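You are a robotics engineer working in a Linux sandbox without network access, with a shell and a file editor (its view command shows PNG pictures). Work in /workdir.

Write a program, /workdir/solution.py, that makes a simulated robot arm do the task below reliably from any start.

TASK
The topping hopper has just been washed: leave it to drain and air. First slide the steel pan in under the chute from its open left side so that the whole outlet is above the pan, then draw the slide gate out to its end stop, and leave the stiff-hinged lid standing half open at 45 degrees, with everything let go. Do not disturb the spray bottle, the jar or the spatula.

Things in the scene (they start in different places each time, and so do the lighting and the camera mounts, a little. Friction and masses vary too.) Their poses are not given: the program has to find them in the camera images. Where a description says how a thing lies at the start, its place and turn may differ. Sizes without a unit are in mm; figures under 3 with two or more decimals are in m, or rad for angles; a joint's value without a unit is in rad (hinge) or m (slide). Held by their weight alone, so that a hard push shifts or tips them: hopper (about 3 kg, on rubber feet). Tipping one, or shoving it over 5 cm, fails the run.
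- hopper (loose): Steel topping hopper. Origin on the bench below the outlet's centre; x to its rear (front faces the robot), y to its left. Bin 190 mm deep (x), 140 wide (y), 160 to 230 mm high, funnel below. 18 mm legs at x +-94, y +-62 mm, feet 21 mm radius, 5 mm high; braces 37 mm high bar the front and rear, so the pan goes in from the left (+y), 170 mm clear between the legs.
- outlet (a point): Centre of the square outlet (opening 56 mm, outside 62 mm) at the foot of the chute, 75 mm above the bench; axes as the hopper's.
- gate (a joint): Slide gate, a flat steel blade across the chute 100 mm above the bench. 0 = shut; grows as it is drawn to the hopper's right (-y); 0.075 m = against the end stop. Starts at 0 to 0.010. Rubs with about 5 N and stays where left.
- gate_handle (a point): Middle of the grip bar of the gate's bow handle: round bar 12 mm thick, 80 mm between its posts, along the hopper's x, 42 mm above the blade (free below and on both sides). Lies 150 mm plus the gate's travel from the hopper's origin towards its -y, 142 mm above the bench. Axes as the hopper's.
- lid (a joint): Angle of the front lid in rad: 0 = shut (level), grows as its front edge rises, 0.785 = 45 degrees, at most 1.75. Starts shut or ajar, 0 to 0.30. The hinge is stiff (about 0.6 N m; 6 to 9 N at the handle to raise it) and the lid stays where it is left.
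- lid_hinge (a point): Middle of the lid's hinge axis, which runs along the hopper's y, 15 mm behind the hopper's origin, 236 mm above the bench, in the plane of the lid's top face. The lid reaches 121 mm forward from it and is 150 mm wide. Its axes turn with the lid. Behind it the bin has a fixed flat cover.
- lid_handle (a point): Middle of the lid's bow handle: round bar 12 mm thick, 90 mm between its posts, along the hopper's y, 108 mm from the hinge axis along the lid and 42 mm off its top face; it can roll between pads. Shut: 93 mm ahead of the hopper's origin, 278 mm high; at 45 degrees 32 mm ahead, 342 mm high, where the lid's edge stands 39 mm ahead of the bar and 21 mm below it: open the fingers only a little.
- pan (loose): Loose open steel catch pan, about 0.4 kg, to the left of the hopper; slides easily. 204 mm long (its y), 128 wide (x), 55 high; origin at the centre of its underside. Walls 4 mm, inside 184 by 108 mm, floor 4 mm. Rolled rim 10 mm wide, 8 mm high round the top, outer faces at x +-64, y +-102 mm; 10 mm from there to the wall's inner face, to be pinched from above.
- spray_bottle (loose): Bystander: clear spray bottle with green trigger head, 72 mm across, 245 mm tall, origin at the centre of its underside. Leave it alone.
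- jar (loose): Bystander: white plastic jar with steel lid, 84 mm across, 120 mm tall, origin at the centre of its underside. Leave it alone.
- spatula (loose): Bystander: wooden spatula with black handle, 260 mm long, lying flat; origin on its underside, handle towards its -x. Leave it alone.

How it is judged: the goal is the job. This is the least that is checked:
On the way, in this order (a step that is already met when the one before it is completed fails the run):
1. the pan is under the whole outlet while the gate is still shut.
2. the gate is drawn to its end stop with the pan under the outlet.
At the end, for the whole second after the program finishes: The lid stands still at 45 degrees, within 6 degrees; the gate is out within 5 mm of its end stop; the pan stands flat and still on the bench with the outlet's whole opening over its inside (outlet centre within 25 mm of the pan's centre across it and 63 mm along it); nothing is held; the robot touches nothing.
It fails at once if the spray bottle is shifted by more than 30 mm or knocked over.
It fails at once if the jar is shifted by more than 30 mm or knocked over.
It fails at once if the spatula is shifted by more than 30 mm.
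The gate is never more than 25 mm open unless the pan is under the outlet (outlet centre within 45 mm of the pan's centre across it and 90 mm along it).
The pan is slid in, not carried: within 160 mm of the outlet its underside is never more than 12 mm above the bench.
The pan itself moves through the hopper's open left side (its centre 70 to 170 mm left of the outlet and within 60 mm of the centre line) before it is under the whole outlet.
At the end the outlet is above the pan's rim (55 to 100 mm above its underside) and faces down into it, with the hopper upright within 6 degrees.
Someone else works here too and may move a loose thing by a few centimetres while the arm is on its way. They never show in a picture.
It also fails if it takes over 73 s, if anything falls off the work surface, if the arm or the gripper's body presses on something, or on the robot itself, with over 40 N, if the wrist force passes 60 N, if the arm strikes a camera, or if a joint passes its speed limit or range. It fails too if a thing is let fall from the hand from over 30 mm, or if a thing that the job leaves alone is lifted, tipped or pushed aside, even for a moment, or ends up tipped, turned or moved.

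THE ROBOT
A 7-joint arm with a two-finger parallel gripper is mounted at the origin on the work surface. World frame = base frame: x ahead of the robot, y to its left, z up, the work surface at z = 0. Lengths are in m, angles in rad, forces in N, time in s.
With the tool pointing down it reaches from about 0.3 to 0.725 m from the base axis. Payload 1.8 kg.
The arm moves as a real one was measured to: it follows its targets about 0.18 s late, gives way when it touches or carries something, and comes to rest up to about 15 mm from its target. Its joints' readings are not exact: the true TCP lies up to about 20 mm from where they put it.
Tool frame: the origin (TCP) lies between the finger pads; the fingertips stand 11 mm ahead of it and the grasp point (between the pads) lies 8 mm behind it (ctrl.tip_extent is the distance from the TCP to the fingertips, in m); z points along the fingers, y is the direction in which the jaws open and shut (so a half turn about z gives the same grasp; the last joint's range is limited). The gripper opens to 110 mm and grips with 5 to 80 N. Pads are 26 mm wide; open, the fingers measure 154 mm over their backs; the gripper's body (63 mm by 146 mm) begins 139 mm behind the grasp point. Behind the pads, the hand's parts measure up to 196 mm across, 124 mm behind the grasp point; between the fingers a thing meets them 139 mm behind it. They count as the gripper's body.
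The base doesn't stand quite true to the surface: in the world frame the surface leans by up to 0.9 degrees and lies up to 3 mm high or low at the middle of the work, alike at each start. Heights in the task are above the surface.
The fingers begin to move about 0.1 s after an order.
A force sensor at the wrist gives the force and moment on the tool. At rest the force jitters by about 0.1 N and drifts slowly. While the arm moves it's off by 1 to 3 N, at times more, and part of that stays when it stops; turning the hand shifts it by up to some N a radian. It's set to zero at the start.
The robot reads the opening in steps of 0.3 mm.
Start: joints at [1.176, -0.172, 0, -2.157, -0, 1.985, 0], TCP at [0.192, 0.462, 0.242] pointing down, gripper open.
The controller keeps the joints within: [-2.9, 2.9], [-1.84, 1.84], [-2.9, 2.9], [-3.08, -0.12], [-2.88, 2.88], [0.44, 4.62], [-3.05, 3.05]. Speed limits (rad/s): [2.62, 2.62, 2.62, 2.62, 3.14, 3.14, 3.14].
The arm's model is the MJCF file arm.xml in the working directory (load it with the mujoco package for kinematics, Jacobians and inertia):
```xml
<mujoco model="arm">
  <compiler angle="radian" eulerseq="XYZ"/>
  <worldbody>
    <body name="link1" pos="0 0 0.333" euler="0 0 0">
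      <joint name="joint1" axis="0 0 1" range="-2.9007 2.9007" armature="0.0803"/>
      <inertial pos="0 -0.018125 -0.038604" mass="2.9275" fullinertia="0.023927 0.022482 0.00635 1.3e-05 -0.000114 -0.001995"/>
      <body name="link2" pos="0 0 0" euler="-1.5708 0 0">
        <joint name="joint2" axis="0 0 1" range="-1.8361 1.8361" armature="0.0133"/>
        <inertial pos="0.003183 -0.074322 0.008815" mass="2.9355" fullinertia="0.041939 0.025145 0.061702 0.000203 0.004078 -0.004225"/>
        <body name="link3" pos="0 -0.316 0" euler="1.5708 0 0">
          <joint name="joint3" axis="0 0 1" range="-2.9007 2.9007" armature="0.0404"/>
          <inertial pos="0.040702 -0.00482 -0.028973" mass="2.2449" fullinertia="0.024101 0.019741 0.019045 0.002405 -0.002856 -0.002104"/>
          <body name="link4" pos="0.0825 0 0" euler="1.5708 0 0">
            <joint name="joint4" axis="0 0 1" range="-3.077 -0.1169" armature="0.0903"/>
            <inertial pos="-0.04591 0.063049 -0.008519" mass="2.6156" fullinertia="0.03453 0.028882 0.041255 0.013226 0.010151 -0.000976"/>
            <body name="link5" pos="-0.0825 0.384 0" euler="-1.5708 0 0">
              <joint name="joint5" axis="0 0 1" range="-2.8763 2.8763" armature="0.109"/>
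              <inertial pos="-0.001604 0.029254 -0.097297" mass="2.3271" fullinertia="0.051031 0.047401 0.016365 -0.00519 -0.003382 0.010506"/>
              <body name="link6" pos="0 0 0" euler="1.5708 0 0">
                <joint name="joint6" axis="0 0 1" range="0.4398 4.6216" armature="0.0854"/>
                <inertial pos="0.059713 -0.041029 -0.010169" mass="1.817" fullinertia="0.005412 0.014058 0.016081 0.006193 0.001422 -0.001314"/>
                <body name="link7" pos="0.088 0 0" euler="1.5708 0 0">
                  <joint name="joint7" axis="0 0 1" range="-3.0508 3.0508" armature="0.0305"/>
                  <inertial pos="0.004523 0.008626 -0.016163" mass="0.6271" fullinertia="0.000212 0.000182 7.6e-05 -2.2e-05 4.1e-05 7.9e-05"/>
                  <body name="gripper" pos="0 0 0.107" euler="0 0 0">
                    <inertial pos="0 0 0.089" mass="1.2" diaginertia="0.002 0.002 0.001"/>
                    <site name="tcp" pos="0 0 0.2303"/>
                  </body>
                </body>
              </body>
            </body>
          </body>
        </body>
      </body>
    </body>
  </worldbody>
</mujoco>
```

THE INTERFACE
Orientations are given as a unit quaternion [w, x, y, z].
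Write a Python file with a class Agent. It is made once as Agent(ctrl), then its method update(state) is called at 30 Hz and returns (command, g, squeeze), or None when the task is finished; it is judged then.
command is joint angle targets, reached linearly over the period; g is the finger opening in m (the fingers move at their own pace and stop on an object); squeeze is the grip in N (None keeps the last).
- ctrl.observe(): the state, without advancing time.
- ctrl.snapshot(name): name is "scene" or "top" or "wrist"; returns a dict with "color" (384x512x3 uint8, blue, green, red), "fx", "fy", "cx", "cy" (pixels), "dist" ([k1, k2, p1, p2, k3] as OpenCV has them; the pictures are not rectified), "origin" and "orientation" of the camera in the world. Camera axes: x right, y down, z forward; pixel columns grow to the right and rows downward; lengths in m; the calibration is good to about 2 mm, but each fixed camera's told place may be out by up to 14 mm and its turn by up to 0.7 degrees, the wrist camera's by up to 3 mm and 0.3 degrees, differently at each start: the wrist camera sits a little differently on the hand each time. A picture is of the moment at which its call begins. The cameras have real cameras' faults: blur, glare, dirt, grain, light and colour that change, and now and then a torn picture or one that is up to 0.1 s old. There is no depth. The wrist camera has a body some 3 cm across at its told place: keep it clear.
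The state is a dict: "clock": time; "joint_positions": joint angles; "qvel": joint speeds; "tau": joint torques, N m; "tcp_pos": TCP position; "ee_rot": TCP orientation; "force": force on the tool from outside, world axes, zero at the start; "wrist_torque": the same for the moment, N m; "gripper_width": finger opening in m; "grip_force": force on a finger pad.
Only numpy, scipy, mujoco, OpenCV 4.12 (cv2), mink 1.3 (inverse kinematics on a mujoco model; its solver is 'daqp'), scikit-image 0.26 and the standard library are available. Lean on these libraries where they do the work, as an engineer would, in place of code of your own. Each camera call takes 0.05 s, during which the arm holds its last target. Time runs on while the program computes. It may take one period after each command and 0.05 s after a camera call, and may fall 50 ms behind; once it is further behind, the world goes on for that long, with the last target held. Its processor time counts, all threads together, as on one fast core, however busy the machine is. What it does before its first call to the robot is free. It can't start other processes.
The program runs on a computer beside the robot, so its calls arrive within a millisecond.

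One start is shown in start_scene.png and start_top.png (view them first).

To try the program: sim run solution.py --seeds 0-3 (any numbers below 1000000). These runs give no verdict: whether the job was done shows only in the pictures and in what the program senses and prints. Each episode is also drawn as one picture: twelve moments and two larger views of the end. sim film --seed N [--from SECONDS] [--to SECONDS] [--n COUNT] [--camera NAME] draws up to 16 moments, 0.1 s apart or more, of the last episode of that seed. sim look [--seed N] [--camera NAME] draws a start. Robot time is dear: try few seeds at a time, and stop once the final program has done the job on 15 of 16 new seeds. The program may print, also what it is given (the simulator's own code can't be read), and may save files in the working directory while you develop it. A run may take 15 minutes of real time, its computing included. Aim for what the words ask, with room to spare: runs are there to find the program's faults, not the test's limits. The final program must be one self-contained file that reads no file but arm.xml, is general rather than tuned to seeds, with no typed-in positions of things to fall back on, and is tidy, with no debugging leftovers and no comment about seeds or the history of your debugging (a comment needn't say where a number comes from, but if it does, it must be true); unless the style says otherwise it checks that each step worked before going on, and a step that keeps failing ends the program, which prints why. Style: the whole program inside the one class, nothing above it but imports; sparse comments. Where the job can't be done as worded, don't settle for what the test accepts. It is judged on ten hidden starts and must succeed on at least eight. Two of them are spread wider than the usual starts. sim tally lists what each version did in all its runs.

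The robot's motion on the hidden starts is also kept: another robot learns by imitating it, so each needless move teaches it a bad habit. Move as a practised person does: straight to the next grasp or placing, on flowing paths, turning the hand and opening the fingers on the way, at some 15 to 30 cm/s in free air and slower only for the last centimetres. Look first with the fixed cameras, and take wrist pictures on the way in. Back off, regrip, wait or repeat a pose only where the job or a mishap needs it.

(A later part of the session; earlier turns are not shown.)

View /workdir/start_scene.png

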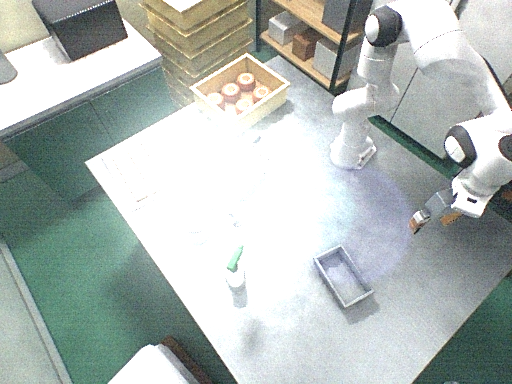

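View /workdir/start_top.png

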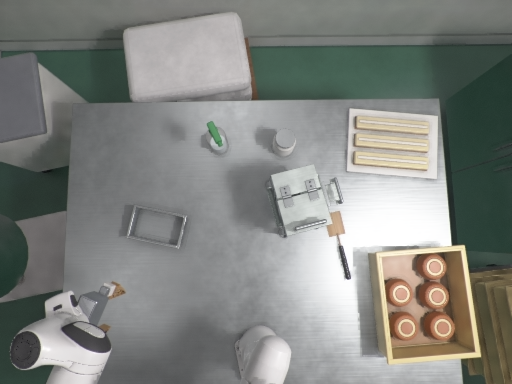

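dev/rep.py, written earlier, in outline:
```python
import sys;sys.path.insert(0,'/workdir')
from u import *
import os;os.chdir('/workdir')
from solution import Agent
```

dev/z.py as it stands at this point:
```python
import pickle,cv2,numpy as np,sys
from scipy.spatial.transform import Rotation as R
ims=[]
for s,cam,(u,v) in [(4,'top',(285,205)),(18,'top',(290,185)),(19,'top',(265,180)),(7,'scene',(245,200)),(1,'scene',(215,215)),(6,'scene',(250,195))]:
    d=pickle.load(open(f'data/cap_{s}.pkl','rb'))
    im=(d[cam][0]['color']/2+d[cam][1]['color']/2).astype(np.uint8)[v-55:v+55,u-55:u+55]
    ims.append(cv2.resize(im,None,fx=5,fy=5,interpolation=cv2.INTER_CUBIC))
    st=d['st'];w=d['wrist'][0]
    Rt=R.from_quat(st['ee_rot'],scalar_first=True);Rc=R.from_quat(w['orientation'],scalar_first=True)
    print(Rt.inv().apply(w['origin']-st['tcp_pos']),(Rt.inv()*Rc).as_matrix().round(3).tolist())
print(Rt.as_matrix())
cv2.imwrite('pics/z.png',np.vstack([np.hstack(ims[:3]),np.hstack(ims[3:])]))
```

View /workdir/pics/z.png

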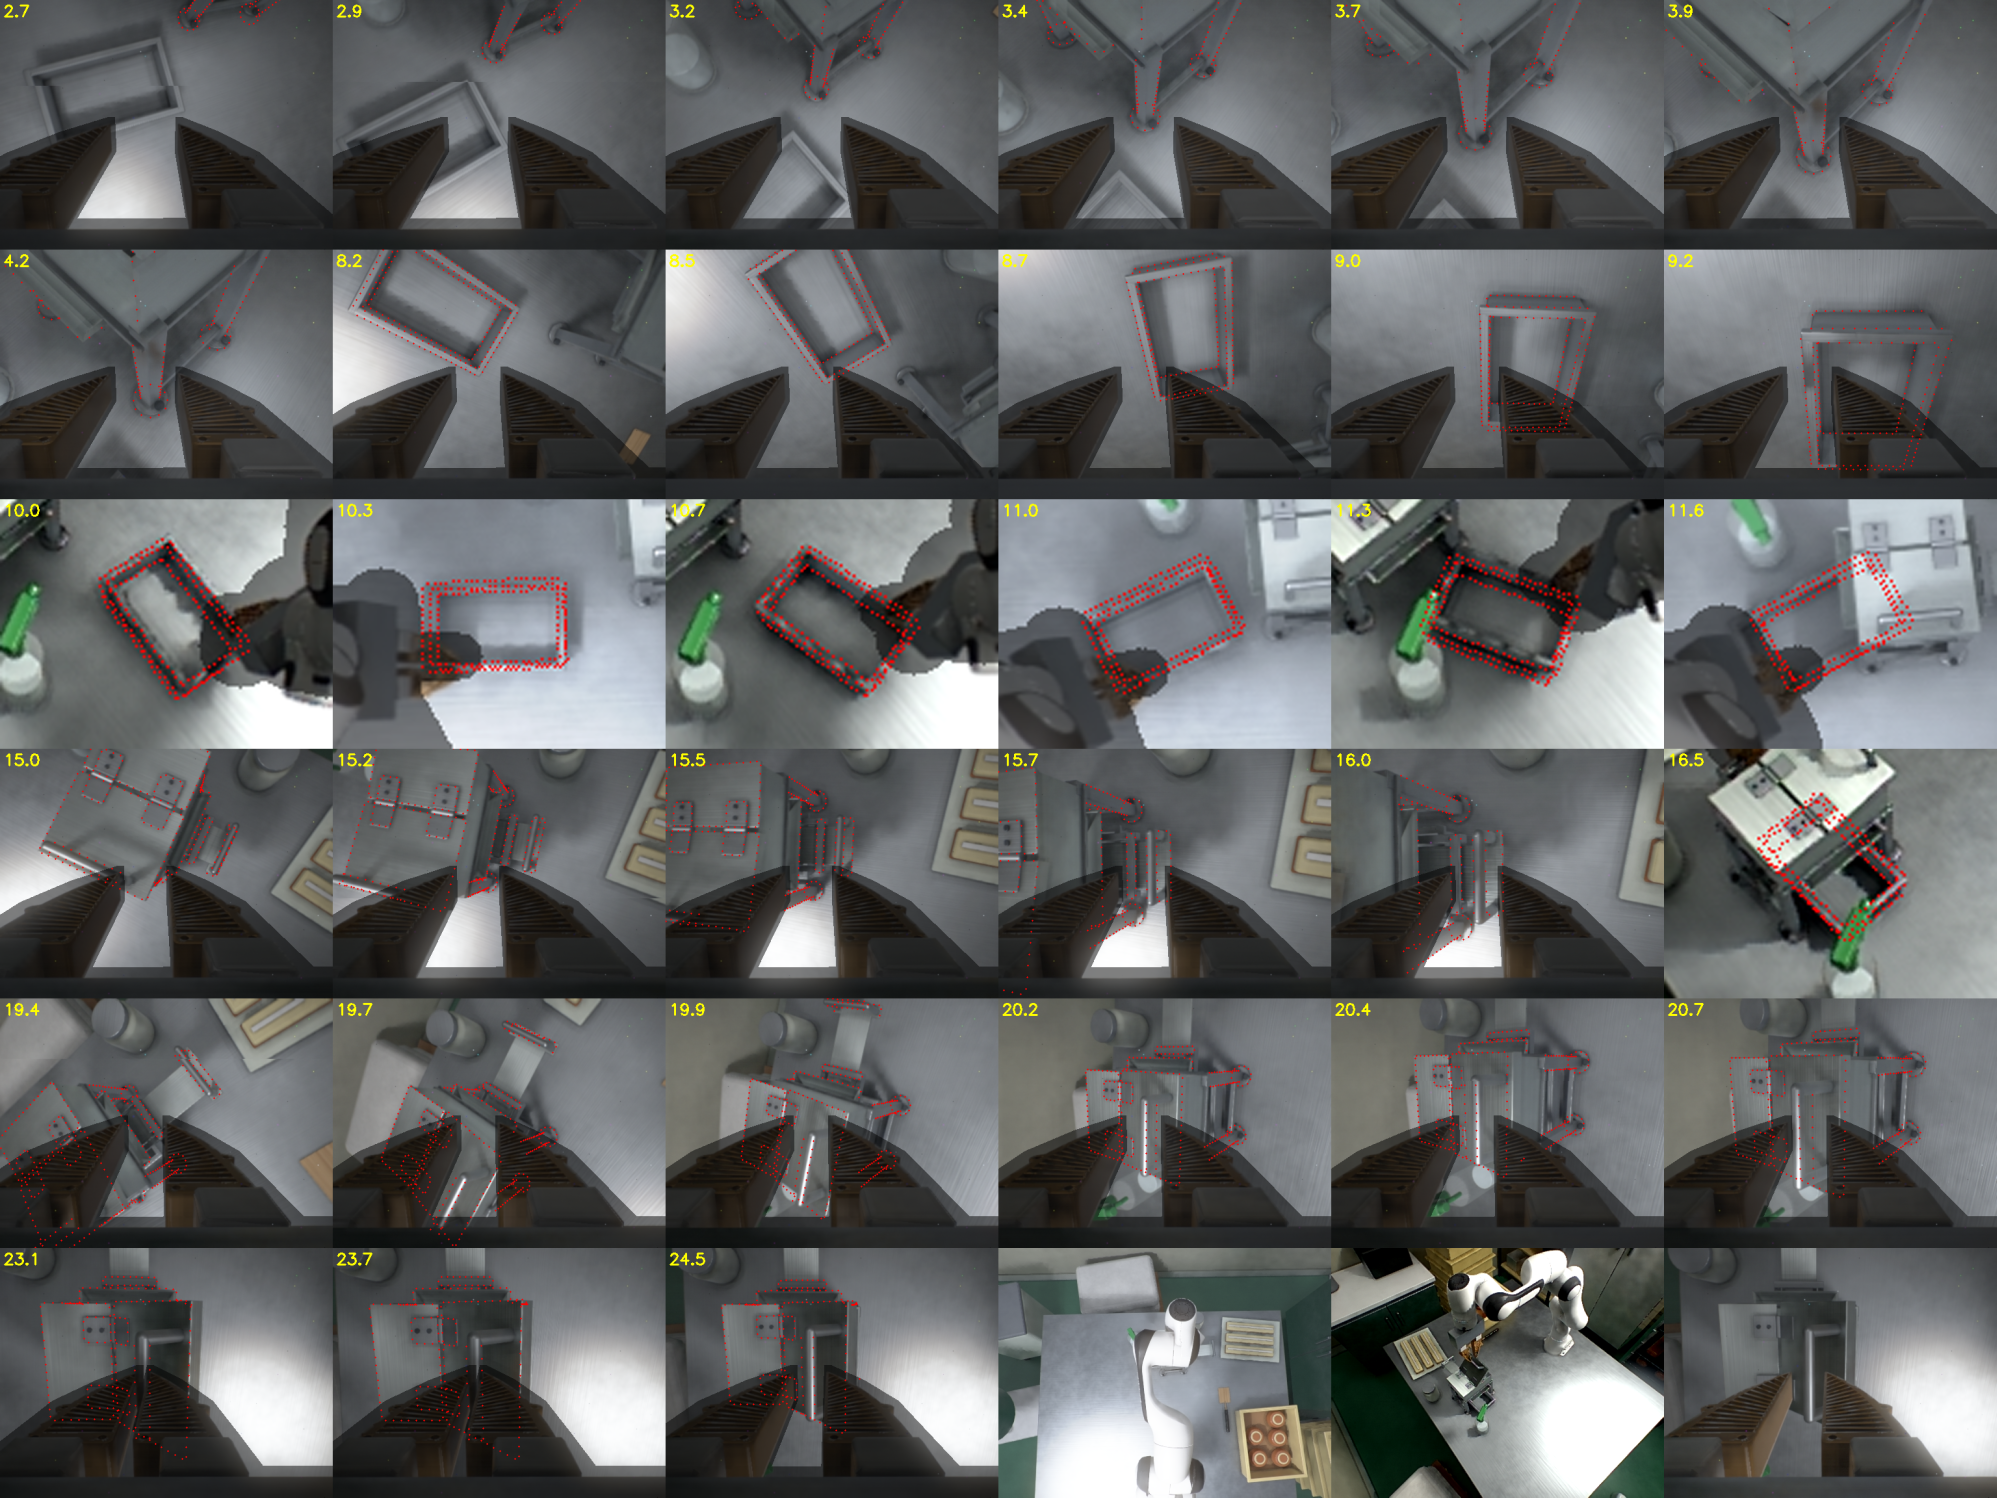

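```bash
cd /workdir/dev; cat > zz.py <<'E'
from rep import *
ims=[]
for arg in sys.argv[1:]:
    s,t=arg.split(':');d=load('run_'+s)
    n=min([x for x in d['notes'] if x[1][0] in('sight','slide')],key=lambda x:abs(x[0]-float(t)))[1];shot=n[1]
    px=a.outline(shot,a.shapes[n[2]],n[3].pose)[1]
    g=shot.color[:300,60:480].astype(float);g=np.clip((g-np.percentile(g,2))/(np.percentile(g,97)-np.percentile(g,2)),0,1)**.8*255
    z=1.6;im=cv2.resize(g.astype(np.uint8),None,fx=z,fy=z,interpolation=cv2.INTER_CUBIC)
    for q in px:
        u,v=((q-[60,0]+.5)*z-.5).round().astype(int)
        if 0<=u<im.shape[1] and 0<=v<im.shape[0]: im[v:v+2,u:u+2]=(0,0,255)
    cv2.putText(im,arg,(5,25),0,.8,(0,255,255),2);ims.append(im)
ims+=[ims[0]*0]*(-len(ims)%3)
cv2.imwrite('pics/z.png',np.vstack([np.hstack(ims[i:i+3]) for i in range(0,len(ims),3)]))
E
python zz.py 5:2.15 5:2.9 5:3.65 0:9.83 0:10.33 2:9.97 0:17.03 1:20.7 1:24.52
```

View /workdir/pics/z.png

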